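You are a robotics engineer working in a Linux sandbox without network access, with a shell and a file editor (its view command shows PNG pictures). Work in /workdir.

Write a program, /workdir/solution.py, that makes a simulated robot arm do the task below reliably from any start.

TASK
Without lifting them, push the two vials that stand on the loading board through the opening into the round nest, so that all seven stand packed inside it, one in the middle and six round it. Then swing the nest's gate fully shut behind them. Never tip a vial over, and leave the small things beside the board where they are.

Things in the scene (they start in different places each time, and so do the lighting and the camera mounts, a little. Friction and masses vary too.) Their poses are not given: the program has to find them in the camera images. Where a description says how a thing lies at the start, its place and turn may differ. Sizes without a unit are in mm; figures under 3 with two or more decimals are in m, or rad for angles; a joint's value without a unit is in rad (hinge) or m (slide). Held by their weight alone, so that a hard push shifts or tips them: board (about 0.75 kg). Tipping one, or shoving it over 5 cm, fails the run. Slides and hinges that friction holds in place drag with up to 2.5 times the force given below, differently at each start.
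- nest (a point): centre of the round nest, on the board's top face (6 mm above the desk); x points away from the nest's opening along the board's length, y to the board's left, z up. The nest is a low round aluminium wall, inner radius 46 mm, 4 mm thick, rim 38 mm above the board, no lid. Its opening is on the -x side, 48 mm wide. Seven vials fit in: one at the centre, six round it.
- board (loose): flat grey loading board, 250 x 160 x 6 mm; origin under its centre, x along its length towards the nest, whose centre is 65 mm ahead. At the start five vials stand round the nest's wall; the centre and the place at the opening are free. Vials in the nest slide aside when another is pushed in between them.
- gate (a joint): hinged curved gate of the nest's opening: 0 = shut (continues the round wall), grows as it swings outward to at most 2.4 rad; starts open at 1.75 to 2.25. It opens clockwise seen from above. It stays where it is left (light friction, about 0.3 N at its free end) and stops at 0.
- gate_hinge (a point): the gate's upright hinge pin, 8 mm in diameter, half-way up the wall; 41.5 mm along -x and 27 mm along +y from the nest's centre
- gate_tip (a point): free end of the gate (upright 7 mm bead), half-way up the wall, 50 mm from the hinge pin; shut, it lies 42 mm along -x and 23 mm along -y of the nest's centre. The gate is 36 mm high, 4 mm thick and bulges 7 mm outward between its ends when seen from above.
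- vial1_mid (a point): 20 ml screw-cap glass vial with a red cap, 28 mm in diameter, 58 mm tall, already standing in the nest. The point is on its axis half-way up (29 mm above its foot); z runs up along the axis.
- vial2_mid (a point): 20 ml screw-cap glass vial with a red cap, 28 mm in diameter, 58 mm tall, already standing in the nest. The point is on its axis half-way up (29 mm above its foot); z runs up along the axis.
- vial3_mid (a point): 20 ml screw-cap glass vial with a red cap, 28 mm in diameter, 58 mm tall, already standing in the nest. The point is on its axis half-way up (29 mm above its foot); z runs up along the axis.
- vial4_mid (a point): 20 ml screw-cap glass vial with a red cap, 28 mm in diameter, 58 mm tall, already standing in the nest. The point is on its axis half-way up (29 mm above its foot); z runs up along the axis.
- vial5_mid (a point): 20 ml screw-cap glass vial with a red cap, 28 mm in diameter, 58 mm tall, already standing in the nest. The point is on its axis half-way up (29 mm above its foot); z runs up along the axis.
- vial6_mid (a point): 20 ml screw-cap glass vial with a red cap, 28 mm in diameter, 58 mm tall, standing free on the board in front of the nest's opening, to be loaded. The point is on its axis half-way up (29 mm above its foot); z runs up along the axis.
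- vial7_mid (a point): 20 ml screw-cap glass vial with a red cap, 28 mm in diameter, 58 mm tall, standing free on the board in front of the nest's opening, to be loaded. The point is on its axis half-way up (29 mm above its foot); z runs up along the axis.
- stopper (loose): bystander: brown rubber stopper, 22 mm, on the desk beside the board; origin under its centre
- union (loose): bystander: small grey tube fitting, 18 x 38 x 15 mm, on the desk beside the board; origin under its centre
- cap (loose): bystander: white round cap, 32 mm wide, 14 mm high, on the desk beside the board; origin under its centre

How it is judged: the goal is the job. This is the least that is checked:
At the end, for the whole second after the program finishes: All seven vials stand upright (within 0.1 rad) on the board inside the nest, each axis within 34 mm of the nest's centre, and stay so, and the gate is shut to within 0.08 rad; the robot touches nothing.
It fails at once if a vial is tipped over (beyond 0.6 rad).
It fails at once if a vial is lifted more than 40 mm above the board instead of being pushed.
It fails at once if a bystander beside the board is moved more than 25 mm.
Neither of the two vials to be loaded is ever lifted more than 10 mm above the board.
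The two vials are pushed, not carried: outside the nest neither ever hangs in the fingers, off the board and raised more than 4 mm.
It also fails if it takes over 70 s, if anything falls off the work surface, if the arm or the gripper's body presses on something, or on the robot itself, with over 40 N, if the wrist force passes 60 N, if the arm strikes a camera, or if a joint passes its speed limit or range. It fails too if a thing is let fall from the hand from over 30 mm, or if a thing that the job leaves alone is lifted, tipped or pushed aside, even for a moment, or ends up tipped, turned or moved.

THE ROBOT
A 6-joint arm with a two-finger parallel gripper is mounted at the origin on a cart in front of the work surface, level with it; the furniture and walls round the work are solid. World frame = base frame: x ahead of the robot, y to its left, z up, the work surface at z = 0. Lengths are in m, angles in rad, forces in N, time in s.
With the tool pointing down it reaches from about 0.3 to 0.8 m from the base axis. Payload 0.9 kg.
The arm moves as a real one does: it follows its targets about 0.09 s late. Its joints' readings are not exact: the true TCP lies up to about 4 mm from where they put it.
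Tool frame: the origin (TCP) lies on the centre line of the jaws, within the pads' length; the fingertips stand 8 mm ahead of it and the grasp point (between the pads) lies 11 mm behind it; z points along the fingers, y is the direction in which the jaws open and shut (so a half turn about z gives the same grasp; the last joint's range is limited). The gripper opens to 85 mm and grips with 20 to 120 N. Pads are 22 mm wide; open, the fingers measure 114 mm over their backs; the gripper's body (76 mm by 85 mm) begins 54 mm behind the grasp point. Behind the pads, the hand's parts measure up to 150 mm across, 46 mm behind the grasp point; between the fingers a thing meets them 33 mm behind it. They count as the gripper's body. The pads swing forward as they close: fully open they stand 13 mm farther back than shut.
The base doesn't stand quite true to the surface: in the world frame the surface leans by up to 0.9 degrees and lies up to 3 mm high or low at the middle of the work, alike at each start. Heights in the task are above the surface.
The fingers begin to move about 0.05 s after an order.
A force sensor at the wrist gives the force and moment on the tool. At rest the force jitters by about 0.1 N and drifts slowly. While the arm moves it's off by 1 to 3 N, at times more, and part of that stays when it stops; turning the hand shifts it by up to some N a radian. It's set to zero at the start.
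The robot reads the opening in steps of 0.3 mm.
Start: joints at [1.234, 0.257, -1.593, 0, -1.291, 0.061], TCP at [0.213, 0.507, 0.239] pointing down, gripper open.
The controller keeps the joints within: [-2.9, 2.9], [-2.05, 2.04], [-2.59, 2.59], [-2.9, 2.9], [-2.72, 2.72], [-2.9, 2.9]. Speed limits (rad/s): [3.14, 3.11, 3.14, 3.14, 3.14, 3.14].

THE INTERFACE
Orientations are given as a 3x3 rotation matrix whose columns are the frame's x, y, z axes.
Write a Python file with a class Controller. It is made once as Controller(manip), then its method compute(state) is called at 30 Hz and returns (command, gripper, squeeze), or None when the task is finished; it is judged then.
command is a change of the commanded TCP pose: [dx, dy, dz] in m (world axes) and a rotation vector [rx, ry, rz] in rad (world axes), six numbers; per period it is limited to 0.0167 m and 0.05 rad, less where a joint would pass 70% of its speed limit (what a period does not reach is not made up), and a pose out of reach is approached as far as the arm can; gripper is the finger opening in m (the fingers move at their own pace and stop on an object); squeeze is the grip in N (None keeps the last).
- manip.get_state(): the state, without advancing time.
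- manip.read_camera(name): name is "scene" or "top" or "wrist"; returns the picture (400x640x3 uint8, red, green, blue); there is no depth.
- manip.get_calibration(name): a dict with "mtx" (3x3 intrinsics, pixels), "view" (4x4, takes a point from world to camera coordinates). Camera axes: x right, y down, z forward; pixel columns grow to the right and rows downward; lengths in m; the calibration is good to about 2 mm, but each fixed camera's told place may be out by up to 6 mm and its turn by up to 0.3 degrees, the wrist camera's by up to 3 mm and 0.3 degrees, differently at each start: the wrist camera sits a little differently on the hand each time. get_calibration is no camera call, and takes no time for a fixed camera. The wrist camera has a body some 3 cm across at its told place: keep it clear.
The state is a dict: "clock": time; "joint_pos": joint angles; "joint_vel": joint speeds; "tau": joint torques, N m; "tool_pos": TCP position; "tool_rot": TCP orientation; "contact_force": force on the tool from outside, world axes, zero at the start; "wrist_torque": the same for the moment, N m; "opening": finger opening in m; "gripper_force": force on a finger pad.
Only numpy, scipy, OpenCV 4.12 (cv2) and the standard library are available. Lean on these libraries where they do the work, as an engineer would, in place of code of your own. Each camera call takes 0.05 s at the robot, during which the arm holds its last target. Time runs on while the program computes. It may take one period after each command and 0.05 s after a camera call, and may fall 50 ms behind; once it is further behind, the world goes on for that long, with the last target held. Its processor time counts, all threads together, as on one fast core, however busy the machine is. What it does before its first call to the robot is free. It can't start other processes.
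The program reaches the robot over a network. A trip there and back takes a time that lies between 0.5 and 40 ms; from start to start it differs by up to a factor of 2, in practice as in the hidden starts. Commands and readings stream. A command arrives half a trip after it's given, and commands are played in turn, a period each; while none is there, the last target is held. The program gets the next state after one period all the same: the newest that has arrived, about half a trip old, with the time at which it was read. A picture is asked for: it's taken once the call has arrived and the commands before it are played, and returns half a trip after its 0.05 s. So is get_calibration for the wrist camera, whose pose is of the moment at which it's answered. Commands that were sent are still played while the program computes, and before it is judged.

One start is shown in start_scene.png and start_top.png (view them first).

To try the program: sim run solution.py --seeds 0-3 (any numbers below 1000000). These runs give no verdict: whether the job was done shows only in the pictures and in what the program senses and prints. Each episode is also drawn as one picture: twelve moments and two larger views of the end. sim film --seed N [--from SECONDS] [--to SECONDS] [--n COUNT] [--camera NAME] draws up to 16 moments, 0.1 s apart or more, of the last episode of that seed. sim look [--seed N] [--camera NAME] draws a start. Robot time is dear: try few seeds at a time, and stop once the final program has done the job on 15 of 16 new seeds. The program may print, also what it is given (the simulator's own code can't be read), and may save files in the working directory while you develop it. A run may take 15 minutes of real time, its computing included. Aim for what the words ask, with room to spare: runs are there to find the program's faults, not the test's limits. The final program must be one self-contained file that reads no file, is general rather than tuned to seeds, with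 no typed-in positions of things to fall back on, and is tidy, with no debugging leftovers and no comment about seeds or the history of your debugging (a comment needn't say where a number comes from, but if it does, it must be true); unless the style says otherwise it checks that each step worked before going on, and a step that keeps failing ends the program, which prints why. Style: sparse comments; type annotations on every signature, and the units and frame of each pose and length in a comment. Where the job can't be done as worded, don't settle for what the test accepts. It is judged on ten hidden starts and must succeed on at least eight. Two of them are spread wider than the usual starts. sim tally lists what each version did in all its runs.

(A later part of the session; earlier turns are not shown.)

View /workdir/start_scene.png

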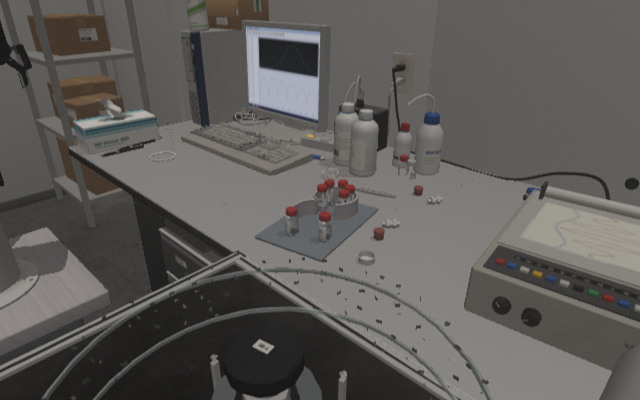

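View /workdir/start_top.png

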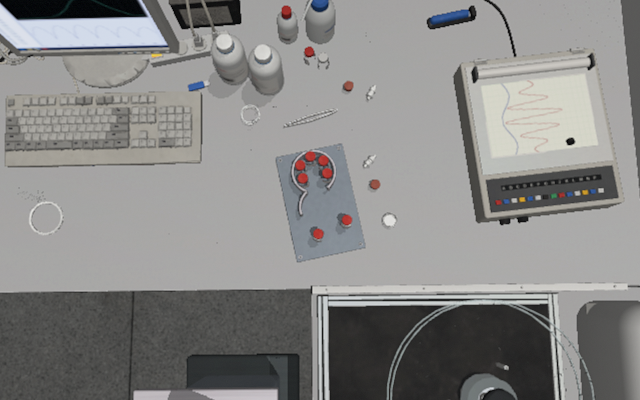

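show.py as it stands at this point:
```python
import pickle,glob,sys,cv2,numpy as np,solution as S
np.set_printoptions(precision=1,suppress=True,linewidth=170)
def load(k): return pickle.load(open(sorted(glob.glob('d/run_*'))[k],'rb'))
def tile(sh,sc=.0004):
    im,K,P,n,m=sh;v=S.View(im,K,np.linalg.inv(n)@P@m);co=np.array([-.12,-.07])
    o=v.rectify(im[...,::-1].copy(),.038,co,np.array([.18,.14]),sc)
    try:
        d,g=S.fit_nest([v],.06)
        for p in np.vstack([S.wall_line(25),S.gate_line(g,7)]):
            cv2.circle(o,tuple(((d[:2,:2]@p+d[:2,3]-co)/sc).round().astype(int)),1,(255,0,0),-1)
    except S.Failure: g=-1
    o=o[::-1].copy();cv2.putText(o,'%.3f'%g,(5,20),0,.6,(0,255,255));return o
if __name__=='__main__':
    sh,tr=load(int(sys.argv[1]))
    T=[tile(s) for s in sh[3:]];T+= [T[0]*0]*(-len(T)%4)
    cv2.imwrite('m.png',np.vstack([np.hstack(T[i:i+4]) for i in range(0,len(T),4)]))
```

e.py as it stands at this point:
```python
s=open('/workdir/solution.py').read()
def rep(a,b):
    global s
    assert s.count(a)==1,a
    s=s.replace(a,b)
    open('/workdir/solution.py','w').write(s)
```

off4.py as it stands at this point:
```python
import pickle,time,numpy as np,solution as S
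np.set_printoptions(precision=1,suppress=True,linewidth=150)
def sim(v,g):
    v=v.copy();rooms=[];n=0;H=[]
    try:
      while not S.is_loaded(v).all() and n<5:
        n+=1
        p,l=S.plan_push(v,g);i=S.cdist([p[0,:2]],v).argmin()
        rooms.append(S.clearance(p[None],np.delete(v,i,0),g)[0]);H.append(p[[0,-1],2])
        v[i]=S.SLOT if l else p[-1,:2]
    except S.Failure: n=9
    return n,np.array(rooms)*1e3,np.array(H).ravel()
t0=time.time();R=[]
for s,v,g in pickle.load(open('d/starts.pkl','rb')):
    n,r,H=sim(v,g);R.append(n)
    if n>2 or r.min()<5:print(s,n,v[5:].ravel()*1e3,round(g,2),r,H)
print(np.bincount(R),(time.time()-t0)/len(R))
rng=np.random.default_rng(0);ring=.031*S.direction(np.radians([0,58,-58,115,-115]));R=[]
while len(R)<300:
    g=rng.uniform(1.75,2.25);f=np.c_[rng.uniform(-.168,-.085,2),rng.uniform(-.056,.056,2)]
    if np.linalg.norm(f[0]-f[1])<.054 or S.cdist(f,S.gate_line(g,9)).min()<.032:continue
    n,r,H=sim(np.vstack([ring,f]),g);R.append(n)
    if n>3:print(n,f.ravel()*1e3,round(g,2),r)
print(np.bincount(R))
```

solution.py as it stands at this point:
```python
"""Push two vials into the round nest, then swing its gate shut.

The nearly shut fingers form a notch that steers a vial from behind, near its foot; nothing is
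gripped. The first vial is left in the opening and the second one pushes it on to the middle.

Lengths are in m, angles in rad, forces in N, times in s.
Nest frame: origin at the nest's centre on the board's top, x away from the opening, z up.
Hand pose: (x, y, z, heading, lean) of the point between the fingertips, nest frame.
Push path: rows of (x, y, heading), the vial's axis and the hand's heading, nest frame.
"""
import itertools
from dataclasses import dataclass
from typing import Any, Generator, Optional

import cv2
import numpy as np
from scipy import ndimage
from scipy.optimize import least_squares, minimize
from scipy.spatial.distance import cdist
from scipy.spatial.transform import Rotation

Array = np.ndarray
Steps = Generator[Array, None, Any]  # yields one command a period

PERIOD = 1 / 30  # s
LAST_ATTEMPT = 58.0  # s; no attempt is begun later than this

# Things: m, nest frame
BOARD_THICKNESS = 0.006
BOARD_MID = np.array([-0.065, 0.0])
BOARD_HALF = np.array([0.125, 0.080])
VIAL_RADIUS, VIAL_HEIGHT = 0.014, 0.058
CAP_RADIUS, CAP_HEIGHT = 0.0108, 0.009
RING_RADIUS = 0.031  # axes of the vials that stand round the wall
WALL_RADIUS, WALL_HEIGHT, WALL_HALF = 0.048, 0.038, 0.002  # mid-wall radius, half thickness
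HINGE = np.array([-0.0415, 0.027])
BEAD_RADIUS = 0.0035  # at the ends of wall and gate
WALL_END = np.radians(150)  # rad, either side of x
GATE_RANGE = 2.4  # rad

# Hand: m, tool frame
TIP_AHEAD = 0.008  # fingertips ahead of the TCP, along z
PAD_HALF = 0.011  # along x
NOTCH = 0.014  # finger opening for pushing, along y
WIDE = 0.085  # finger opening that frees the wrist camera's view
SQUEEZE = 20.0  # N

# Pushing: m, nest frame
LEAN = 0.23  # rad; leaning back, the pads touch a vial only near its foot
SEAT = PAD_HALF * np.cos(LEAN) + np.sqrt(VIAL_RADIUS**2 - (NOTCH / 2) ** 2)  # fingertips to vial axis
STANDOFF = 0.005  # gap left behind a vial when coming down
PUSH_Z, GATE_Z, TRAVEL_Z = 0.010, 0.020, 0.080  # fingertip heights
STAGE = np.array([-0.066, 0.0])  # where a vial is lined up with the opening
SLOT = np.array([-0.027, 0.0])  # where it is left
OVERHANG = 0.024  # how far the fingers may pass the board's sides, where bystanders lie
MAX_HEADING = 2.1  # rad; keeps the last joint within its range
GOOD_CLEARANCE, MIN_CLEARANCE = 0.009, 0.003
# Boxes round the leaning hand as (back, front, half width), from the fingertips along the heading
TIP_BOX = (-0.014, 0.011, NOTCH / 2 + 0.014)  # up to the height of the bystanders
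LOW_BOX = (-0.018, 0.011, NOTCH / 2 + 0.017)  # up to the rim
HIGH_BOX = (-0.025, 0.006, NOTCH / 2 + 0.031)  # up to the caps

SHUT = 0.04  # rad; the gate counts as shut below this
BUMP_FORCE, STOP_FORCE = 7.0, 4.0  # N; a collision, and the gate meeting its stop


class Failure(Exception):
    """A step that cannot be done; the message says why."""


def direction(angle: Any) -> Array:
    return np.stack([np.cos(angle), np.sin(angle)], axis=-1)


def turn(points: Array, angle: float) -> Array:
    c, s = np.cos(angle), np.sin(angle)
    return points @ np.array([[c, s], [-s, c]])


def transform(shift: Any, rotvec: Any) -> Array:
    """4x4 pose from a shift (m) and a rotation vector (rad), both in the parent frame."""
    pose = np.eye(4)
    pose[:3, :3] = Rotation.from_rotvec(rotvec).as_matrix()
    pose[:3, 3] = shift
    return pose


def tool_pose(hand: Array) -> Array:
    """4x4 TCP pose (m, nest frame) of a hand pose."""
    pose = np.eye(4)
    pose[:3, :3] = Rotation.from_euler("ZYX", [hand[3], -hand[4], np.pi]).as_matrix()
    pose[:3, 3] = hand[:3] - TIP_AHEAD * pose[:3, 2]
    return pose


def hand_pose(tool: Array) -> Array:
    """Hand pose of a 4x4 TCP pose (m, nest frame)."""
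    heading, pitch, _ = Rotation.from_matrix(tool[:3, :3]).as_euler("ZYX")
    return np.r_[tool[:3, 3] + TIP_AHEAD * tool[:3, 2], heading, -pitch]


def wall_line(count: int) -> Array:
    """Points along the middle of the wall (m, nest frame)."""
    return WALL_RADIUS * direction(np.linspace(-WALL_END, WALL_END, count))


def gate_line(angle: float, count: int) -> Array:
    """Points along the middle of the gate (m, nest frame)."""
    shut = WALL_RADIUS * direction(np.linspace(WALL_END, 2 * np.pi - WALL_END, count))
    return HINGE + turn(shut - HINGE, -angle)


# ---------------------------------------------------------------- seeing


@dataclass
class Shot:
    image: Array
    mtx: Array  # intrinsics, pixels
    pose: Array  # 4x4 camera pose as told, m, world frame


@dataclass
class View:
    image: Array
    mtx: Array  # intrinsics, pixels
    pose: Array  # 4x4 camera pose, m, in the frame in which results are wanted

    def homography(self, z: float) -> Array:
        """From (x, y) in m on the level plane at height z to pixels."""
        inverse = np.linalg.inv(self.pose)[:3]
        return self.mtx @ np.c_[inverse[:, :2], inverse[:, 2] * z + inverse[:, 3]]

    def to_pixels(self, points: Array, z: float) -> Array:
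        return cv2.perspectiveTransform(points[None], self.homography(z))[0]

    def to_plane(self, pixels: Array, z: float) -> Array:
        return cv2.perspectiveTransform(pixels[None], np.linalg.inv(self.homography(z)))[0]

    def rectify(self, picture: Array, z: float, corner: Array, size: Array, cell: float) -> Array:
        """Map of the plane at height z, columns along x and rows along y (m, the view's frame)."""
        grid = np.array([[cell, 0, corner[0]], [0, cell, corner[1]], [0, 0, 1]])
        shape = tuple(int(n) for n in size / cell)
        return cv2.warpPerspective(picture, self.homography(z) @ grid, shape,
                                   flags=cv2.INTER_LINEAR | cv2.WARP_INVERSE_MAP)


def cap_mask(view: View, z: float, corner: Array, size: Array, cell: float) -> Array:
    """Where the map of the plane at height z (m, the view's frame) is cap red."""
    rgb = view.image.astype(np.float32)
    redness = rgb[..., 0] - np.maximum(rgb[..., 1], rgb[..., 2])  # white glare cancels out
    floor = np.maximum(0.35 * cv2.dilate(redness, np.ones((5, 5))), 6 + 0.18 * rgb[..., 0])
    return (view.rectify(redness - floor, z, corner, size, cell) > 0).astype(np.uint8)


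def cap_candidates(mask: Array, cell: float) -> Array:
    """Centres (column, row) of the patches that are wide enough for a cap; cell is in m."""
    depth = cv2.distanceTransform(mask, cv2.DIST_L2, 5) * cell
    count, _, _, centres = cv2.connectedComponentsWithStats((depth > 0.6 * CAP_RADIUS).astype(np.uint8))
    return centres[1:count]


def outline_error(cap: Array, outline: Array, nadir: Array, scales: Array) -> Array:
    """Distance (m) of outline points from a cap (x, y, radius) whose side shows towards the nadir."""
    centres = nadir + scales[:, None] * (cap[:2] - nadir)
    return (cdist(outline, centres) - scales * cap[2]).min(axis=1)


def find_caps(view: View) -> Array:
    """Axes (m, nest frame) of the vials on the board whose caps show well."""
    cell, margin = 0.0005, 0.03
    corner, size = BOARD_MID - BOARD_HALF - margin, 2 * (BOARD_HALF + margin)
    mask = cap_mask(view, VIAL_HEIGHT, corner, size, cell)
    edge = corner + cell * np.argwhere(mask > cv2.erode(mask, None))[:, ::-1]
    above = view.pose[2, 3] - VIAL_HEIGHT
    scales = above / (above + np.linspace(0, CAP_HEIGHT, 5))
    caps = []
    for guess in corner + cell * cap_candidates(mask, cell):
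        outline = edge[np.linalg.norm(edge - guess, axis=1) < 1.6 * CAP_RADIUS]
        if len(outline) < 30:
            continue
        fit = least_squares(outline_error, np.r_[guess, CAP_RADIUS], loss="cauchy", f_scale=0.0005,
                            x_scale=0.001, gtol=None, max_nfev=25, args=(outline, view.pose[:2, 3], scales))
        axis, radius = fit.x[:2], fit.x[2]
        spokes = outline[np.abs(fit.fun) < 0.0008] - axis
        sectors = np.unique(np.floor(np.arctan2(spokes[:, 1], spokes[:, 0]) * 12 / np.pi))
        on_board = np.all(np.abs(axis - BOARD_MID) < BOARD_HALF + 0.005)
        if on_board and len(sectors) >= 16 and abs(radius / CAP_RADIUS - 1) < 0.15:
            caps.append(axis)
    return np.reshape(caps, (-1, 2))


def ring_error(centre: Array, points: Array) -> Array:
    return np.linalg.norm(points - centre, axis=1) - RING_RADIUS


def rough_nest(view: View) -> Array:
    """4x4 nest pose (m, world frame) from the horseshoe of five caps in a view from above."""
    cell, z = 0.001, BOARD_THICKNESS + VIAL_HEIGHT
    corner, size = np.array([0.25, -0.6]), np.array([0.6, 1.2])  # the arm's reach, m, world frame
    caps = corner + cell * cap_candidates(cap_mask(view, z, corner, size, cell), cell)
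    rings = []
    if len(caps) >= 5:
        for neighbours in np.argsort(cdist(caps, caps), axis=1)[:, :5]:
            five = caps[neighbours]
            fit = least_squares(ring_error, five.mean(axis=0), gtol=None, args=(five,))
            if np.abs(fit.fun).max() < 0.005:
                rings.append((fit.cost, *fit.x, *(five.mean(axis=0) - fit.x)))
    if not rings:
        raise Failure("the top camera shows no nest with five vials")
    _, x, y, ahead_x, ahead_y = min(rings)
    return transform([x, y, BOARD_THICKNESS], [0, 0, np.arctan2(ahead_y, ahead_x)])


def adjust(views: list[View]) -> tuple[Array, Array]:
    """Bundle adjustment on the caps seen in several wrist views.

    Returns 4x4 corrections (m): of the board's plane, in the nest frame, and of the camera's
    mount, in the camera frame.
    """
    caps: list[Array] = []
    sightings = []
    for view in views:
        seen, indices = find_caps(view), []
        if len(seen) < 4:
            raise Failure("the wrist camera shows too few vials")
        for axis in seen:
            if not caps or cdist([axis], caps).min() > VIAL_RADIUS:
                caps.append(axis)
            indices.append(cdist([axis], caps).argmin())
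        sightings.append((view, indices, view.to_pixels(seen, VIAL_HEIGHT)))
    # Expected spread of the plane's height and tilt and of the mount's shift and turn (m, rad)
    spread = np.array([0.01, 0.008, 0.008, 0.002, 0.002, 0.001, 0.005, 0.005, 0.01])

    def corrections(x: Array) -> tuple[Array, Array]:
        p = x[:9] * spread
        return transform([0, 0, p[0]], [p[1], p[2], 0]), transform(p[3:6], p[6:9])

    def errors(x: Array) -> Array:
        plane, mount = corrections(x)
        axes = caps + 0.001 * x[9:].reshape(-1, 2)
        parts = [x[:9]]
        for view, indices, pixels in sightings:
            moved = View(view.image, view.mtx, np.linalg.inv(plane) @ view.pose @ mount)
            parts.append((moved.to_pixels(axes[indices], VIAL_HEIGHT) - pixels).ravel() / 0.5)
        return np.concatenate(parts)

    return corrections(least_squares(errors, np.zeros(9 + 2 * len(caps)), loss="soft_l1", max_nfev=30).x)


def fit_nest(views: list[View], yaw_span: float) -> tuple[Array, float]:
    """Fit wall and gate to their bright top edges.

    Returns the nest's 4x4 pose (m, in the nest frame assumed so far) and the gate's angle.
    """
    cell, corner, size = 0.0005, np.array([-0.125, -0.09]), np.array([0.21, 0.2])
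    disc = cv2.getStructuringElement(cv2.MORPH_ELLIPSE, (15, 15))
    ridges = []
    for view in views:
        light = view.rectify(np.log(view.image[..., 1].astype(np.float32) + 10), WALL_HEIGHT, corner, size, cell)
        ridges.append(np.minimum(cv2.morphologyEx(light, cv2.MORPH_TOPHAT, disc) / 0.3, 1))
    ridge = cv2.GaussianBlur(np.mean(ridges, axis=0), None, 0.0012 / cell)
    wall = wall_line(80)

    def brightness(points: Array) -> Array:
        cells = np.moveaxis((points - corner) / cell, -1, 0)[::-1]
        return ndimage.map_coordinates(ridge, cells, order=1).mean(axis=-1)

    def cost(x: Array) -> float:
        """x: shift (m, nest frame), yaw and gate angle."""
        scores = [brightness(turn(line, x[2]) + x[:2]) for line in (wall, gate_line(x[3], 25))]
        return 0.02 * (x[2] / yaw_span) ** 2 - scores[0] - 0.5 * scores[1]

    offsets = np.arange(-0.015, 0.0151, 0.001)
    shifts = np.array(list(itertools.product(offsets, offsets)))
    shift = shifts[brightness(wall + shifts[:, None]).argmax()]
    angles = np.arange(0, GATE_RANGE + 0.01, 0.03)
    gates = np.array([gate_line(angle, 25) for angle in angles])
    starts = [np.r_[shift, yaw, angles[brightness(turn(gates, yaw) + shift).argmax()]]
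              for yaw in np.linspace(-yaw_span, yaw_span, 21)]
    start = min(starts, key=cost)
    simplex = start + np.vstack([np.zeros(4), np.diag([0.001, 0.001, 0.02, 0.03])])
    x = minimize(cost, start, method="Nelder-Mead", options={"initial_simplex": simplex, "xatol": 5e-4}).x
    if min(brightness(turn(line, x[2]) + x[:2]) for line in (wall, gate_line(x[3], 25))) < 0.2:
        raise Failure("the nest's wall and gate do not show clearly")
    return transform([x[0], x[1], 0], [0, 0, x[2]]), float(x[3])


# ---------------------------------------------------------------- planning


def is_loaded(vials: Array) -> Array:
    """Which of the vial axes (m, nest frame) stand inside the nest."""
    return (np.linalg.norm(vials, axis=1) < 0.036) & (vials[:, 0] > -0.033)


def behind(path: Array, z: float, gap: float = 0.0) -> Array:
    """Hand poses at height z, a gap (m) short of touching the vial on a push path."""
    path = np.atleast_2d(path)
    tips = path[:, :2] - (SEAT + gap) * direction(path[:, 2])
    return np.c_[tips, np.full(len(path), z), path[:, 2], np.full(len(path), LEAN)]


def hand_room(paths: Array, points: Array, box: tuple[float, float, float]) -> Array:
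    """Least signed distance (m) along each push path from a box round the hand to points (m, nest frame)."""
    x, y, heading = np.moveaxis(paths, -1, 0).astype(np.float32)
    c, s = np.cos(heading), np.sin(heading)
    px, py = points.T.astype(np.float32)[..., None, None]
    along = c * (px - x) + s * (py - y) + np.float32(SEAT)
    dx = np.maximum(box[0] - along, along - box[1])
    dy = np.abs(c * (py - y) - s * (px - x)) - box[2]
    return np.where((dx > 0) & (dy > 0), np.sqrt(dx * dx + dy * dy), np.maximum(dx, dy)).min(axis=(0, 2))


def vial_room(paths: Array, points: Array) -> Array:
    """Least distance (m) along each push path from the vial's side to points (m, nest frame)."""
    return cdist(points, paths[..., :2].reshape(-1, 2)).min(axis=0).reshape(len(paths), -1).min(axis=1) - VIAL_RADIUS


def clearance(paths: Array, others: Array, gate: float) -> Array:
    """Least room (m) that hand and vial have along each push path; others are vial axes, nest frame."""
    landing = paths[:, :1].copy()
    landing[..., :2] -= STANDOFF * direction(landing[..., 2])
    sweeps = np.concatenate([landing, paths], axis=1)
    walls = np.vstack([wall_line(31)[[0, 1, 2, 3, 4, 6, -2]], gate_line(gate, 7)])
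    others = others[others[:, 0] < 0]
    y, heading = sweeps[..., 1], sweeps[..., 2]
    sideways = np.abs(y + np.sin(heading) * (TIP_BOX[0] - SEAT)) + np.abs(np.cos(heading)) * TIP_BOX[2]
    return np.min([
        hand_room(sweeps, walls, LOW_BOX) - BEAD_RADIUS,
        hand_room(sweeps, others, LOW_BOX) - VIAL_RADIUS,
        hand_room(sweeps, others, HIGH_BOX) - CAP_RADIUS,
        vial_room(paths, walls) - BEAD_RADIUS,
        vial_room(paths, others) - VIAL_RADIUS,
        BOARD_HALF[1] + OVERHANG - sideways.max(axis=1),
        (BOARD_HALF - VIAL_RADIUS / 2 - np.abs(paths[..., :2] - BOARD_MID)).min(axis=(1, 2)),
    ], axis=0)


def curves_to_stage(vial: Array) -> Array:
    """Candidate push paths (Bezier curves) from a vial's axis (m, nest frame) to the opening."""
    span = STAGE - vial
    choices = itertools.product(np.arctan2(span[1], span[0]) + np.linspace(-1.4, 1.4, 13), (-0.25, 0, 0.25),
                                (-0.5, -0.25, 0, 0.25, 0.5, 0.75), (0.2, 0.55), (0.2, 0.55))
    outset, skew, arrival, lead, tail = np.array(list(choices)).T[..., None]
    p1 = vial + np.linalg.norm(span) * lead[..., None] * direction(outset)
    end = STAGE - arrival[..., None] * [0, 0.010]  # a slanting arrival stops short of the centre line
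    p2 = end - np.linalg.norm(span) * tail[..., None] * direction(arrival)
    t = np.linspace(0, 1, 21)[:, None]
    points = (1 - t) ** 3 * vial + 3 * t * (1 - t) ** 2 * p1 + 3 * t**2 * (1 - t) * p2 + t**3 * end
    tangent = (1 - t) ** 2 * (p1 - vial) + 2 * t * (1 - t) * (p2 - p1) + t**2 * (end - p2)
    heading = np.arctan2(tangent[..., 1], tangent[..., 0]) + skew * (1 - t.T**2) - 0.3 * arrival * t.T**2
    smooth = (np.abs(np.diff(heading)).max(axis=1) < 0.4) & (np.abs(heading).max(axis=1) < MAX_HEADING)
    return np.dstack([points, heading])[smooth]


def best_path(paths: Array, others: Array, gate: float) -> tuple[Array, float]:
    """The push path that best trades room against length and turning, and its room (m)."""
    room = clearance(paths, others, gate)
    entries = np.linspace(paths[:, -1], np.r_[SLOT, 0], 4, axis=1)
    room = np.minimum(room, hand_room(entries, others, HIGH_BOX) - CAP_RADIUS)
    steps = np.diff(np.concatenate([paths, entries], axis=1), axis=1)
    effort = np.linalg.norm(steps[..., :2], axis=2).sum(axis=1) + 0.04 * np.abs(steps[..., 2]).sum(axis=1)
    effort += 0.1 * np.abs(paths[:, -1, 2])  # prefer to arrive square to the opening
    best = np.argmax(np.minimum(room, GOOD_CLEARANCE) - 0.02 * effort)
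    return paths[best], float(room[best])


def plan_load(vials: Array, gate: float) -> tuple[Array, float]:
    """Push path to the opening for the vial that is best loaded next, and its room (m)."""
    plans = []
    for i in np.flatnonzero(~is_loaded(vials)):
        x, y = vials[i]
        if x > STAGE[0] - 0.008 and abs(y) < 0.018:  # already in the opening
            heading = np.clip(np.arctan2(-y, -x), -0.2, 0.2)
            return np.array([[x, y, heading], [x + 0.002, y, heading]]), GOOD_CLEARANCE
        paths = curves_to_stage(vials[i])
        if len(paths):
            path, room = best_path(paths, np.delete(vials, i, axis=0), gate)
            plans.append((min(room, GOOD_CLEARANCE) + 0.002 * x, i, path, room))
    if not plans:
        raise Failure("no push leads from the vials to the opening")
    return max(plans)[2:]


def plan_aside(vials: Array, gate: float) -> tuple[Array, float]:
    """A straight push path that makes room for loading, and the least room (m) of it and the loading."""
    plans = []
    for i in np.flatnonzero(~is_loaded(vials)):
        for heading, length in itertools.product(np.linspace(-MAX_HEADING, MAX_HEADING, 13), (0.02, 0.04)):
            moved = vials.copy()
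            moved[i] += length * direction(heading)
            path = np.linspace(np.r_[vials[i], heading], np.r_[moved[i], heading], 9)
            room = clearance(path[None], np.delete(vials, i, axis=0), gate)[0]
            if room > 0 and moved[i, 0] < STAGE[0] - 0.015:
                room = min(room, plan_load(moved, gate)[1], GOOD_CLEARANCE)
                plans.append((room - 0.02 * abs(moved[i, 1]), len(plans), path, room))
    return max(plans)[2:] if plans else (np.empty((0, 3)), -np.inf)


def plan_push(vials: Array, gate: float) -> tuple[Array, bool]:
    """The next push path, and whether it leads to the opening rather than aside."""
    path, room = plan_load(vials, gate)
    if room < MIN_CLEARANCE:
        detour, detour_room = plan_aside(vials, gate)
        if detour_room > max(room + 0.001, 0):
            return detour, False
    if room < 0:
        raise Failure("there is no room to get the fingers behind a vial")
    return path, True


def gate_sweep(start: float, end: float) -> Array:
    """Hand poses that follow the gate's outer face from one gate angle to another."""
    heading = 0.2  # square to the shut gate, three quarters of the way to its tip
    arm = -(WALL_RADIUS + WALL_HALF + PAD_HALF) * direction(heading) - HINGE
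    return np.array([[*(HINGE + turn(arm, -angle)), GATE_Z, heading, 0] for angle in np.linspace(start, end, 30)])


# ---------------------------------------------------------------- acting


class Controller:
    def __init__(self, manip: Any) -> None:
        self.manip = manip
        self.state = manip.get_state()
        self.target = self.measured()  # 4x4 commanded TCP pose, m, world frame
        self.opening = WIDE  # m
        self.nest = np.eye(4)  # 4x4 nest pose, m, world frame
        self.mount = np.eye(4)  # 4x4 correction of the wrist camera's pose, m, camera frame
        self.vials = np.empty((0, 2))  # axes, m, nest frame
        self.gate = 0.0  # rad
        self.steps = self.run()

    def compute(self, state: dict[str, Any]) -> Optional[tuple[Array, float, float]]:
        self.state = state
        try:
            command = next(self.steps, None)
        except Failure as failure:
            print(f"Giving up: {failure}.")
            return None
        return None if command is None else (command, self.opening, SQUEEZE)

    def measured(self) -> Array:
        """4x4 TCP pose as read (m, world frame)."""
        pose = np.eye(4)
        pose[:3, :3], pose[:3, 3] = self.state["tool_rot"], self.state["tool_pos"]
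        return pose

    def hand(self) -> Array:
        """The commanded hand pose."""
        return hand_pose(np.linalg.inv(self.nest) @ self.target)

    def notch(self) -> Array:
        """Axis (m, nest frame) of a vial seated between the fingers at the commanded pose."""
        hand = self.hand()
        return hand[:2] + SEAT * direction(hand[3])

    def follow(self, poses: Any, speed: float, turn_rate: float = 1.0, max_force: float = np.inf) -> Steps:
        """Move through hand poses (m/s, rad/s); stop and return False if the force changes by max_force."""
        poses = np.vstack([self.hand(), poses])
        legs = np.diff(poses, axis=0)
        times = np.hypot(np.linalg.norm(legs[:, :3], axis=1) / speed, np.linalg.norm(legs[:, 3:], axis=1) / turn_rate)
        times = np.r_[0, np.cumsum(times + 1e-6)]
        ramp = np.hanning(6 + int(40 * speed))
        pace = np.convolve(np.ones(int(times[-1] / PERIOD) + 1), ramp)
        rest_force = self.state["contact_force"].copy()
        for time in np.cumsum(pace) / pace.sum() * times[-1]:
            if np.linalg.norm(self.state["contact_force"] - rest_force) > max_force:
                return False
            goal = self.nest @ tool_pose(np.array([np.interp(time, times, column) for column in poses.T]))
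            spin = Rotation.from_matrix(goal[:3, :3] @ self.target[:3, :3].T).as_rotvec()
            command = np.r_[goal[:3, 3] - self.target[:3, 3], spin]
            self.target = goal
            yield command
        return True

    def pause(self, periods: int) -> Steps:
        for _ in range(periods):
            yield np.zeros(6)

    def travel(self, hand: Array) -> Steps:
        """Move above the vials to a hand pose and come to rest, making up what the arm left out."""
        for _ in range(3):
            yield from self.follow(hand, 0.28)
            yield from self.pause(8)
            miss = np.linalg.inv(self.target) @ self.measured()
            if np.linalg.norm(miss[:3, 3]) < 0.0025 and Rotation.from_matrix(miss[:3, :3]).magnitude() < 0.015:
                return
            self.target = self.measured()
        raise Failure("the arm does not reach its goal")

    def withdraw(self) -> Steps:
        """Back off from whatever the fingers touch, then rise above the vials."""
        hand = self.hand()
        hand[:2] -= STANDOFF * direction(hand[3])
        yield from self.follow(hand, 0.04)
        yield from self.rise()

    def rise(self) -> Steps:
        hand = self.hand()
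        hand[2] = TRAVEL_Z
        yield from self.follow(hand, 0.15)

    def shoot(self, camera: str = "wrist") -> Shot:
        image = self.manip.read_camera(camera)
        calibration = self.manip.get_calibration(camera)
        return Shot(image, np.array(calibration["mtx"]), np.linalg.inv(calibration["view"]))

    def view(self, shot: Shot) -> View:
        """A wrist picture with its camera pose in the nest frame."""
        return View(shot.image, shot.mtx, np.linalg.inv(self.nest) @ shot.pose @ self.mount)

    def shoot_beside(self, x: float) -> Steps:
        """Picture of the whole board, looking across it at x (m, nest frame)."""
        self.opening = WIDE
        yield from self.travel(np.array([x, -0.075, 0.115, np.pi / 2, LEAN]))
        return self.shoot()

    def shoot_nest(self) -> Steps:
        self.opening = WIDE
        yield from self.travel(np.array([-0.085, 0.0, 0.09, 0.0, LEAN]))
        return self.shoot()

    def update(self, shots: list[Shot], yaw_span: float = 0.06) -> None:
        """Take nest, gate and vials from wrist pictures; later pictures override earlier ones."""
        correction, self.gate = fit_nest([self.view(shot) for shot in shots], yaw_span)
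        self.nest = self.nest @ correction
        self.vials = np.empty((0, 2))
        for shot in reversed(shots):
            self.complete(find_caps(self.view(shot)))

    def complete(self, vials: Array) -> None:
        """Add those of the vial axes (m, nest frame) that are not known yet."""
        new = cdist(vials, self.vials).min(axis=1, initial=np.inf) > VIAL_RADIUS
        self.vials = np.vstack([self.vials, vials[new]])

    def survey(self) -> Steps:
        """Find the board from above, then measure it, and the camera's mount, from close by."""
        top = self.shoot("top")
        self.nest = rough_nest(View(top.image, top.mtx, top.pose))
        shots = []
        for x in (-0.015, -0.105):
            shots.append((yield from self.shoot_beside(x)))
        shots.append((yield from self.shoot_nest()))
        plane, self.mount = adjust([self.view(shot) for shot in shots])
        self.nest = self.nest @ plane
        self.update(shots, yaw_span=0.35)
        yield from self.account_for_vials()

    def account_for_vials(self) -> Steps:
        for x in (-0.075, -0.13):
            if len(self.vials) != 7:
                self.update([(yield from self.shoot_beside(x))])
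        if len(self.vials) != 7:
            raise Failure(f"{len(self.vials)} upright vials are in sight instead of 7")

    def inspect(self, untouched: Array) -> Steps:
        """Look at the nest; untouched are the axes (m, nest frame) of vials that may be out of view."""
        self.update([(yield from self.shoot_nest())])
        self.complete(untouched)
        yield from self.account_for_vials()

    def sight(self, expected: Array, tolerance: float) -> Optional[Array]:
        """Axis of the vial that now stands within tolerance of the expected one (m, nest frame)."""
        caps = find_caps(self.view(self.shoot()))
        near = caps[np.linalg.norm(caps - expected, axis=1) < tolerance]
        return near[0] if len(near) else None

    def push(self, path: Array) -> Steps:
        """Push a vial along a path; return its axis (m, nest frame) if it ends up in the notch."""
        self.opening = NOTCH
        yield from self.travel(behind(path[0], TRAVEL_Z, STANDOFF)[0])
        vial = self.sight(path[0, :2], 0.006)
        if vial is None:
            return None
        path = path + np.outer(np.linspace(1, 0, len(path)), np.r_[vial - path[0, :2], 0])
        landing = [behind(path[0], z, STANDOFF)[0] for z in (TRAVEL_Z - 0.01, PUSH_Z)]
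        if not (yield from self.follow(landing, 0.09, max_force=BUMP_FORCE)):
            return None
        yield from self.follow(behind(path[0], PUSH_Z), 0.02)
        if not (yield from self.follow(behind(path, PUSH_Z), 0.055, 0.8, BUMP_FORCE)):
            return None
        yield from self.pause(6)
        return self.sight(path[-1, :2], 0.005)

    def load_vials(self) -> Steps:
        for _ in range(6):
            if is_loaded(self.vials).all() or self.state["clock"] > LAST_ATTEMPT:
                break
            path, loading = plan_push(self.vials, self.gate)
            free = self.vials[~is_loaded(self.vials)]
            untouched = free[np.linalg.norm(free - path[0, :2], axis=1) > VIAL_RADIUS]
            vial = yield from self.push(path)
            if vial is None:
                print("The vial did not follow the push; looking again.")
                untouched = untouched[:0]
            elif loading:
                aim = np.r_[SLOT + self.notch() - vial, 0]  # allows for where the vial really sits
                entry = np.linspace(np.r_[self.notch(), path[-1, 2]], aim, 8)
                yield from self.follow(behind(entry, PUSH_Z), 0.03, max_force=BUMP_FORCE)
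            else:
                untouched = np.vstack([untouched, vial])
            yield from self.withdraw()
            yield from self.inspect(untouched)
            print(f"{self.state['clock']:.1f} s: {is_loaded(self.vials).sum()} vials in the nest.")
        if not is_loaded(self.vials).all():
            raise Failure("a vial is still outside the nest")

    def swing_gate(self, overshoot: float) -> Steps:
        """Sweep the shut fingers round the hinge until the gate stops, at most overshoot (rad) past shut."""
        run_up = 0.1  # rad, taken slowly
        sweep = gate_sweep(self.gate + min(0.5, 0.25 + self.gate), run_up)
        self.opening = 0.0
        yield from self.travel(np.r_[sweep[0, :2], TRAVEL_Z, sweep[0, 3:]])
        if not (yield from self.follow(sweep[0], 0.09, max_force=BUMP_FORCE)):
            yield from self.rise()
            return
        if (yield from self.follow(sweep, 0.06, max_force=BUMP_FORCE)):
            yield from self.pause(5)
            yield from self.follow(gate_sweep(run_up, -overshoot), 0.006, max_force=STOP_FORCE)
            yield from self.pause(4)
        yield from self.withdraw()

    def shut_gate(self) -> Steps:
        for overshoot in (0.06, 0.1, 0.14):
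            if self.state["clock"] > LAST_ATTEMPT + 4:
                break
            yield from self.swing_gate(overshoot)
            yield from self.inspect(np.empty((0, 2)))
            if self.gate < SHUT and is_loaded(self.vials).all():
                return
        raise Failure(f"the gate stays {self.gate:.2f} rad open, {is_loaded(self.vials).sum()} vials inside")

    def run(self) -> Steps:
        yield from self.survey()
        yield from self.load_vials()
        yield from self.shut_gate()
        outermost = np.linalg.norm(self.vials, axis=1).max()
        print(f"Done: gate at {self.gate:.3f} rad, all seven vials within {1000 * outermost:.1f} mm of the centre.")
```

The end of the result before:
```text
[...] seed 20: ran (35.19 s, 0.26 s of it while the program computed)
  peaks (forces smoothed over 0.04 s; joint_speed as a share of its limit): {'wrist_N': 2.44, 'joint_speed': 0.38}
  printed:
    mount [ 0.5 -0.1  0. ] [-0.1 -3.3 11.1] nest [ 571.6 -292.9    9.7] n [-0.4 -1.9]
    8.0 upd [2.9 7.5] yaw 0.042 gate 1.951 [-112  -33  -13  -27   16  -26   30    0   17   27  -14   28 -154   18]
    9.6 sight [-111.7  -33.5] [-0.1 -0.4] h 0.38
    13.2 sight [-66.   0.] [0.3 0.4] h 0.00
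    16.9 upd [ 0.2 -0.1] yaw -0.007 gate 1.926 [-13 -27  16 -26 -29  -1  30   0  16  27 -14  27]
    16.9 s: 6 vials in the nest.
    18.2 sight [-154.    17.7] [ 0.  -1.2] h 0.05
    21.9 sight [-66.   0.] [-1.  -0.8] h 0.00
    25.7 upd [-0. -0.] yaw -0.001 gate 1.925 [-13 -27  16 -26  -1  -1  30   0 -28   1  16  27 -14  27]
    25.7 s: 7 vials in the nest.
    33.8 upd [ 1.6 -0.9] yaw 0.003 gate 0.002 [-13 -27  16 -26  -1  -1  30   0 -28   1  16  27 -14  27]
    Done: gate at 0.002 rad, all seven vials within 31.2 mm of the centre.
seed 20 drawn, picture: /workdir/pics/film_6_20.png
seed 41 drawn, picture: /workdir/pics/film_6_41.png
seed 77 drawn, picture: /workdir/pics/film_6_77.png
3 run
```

```bash
cd /workdir; sim film --seed 77 --from 10 --to 15 --n 12 --camera wrist; python3 show.py -3
```

```text
picture: /workdir/pics/part_0_77.png
```

View /workdir/pics/part_0_77.png

View /workdir/m.png

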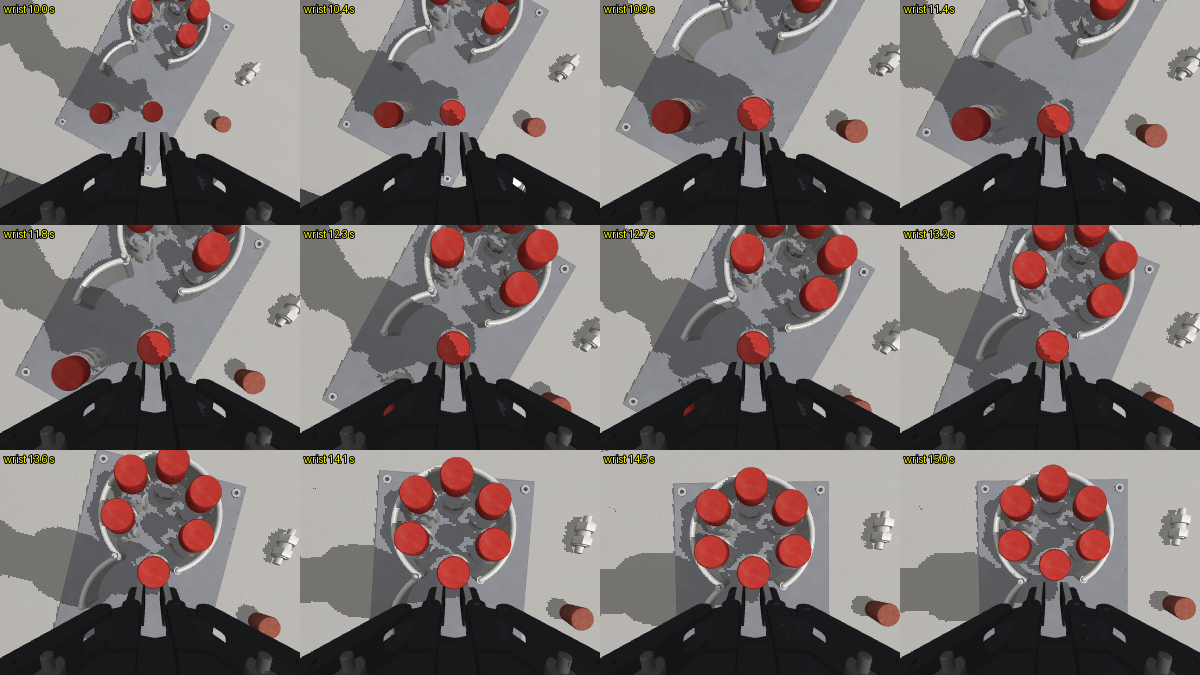

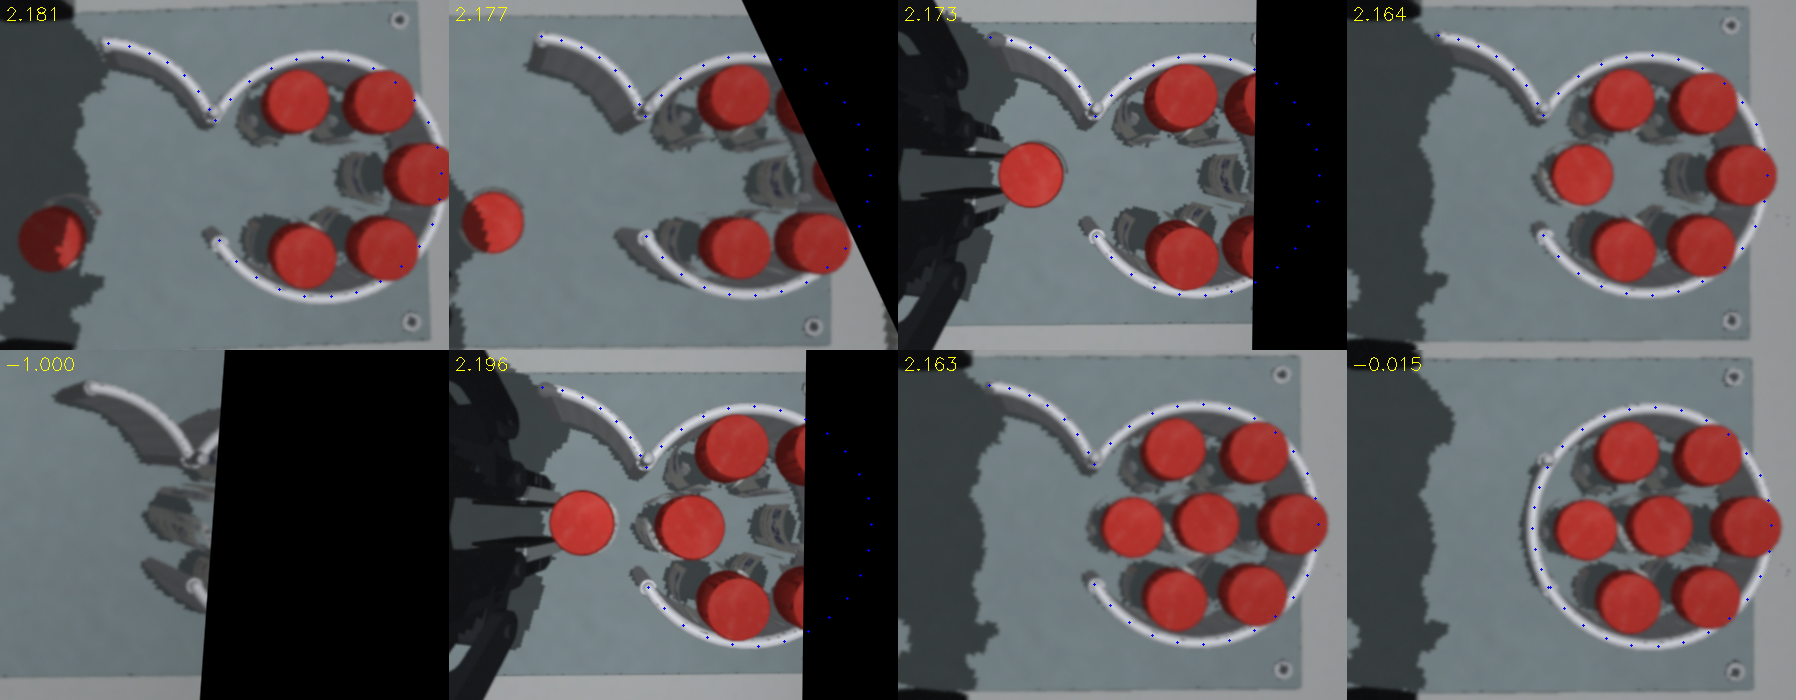

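```bash
cd /workdir; python3 - <<'E'
from e import rep
rep("BUMP_FORCE, STOP_FORCE = 7.0, 4.0  # N; a collision, and the gate meeting its stop","BUMP_FORCE = 6.0  # N; a change this large is a collision\nGATE_PRESSES = ((0.05, 1.7), (0.09, 4.0), (0.13, 4.0))  # by attempt: most rad past shut, most N")
rep("SHUT = 0.04","SHUT = 0.03")
rep("overshoot: float) -> Steps","overshoot: float, force: float) -> Steps")
rep('"""Sweep the shut fingers round the hinge until the gate stops, at most overshoot (rad) past shut."""','"""Sweep the shut fingers round the hinge until they meet force (N) or are overshoot (rad) past shut."""')
rep("max_force=STOP_FORCE","max_force=force")
rep("for overshoot in (0.06, 0.1, 0.14):","for overshoot, force in GATE_PRESSES:")
rep("swing_gate(overshoot)","swing_gate(overshoot, force)")
rep("LAST_ATTEMPT + 4","LAST_ATTEMPT")
rep("LAST_ATTEMPT = 58.0","LAST_ATTEMPT = 60.0")
rep("(-0.015, -0.105)","(-0.035, -0.12)")
rep("MAX_HEADING, 13), (0.02, 0.04))","MAX_HEADING, 17), (0.02, 0.04))")
rep("STAGE[0] - 0.015","STAGE[0] - 0.01")
E
python3 off4.py; cat solution.py devtail.py > dev.py
cat dev.py - > dev2.py <<'E'
_pp=plan_push;_n=[0]
def plan_push(v,g):
    _n[0]+=1
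    if _n[0]==1:
        p,r=plan_aside(v,g);print('forced aside',p[[0,-1]]*1e3,r);return p,False
    return _pp(v,g)
_D=Controller
class Controller(_D):
    k=0
    def sight(s,e,t):
        r=super().sight(e,t);s.k+=1
        return None if s.k==6 else r
E
sim run dev2.py --seeds 53; sim run dev.py --seeds 48,59
```

```text
77 3 [-101.5  -33.1 -129.6   14.8] 1.87 [4.9 7.5 7.4] [ 0.8  0.8  0.5  0.5 -0.7  0. ]
[ 0  0 79  1] 0.03251025676727295
9 [-108.7  -28.6 -105.2   27.8] 2.12 []
[  0   0 273  26   0   0   0   0   0   1]
seed 53: ran (47.23 s, 1.17 s of it while the program computed)
  peaks (forces smoothed over 0.04 s; joint_speed as a share of its limit): {'wrist_N': 3.59, 'joint_speed': 0.38}
  printed:
    mount [1.2 0.6 0. ] [-4.  -3.2  9. ] nest [ 617.4 -106.1    8.3] n [-0.9 -1.1]
    7.7 upd [4.7 5.3] yaw -0.013 gate 1.793 [-109  -31  -14  -28   17  -27   31    0   16   26  -13   28 -135   29]
    forced aside [[-109.4  -31.   787.5]
     [ -95.3  -16.8  787.5]] 0.009
    10.4 sight [-109.4  -31. ] [-0.2 -0.6] h 0.79
    12.9 sight [-95.3 -16.8] [ 0.2 -0.7] h 0.79
    15.8 upd [0.1 0. ] yaw 0.002 gate 1.790 [ -14  -28   16  -27  -96  -17   31    0   16   26  -13   28 -135   29]
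    15.8 s: 5 vials in the nest.
    17.3 sight [-95.6 -16.8] [ 0.  -0.4] h 0.53
    20.1 sight [-66.   -7.5] [ 0.7 -1.1] h 0.52
    24.0 upd [-0.1 -0.2] yaw 0.001 gate 1.792 [ -14  -28   16  -27  -29    0   31    0   17   26  -13   28 -135   30]
    24.0 s: 6 vials in the nest.
    25.5 sight [-135.2   29.5] [-0.3 -0.1] h -0.39
    29.1 sight [-66.   0.] [-0.9 -1. ] h 0.00
    The vial did not follow the push; looking again.
    31.2 upd [-0. -0.] yaw -0.001 gate 1.794 [-14 -28  16 -27 -67   0 -29   0  31   0  17  26 -13  28]
    31.2 s: 6 vials in the nest.
    32.2 sight [-67.3  -0.5] [-0.  -0.1] h 0.01
    34.3 sight [-65.3  -0.5] [-0.8 -0.6] h 0.01
    38.1 upd [-0. -0.] yaw -0.001 gate 1.791 [-14 -28  17 -27 -28   0   0   0  31   0  16  26 -13  28]
    38.1 s: 7 vials in the nest.
    43.4 force stop [-58.6 -12.6  20. ] [-1.3  0.5  1.5]
    45.8 upd [ 0.2 -0.2] yaw 0.008 gate -0.013 [-14 -28  16 -27  31  -1  -1   0 -28   1  17  26 -13  28]
    Done: gate at -0.013 rad, all seven vials within 31.6 mm of the centre.
seed 53 drawn, picture: /workdir/pics/film_7_53.png
1 run
seed 48: ran (37.65 s, 0.28 s of it while the program computed)
  peaks (forces smoothed over 0.04 s; joint_speed as a share of its limit): {'wrist_N': 3.01, 'joint_speed': 0.36}
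  printed:
    mount [2.2 2.6 0. ] [-3.3 -2.7  9. ] nest [ 647.6 -223.2    9. ] n [-2.9 -3. ]
    8.0 upd [0.5 6.7] yaw -0.002 gate 2.068 [-104  -34  -13  -28   17  -26   30    0   16   25  -13   28 -163  -38]
    10.5 sight [-104.2  -34.1] [-0.2 -0.3] h 1.44
    15.5 sight [-66.   5.] [1.  1.8] h -0.35
    19.3 upd [-0.  -0.3] yaw 0.001 gate 2.062 [-13 -28  16 -26 -29  -1  30   0  16  26 -13  28]
    19.3 s: 6 vials in the nest.
    20.6 sight [-162.8  -37.9] [0.2 0.1] h 0.12
    24.7 sight [-66.   0.] [0.1 0.2] h 0.00
    28.4 upd [-0.  0.] yaw 0.000 gate 2.065 [-13 -28  17 -26 -28   0  -1   0  30   0  16  26 -13  28]
    28.4 s: 7 vials in the nest.
    33.9 force stop [-59.2 -12.4  20. ] [-2.7  0.   0.9]
    36.3 upd [ 0.3 -0.1] yaw 0.006 gate -0.013 [-13 -28  16 -26 -28   0  -1   0  30   0  16  25 -13  28]
    Done: gate at -0.013 rad, all seven vials within 30.8 mm of the centre.
seed 59: ran (35.81 s, 0.3 s of it while the program computed)
  peaks (forces smoothed over 0.04 s; joint_speed as a share of its limit): {'wrist_N': 3.57, 'joint_speed': 0.44}
  printed:
    mount [1.  0.5 0. ] [-3.3 -1.6 12.6] nest [ 616.7 -218.5    8.4] n [ 1.1 -0.4]
    7.8 upd [3.7 8.1] yaw 0.011 gate 1.831 [ -14  -27   16  -26   31    1   17   26  -14   27 -125   47 -143  -18]
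    9.4 sight [-143.3  -18.1] [ 0.3 -0.5] h 0.23
    12.9 sight [-66.   -2.5] [-0.5 -0.4] h 0.17
    16.7 upd [-0.1 -0.2] yaw 0.002 gate 1.829 [ -14  -27   16  -26   31    0  -27    1  -14   27   17   26 -125   47]
    16.7 s: 6 vials in the nest.
    18.6 sight [-125.1   47.1] [-0.2 -0.3] h -0.89
    22.9 sight [-66.   0.] [-0.7 -1.2] h 0.00
    26.6 upd [-0. -0.] yaw -0.002 gate 1.824 [-13 -28  16 -26  -1  -1 -28   1  31   0  17  26 -14  27]
    26.6 s: 7 vials in the nest.
    32.0 force stop [-58.4 -12.7  20. ] [-1.5  0.1  1.4]
    34.4 upd [ 0.3 -0.2] yaw 0.019 gate -0.013 [-14 -27  15 -27  -1  -1  31   0 -28   2  17  26 -13  27]
    Done: gate at -0.013 rad, all seven vials within 30.9 mm of the centre.
seed 48 drawn, picture: /workdir/pics/film_9_48.png
seed 59 drawn, picture: /workdir/pics/film_9_59.png
2 run
```

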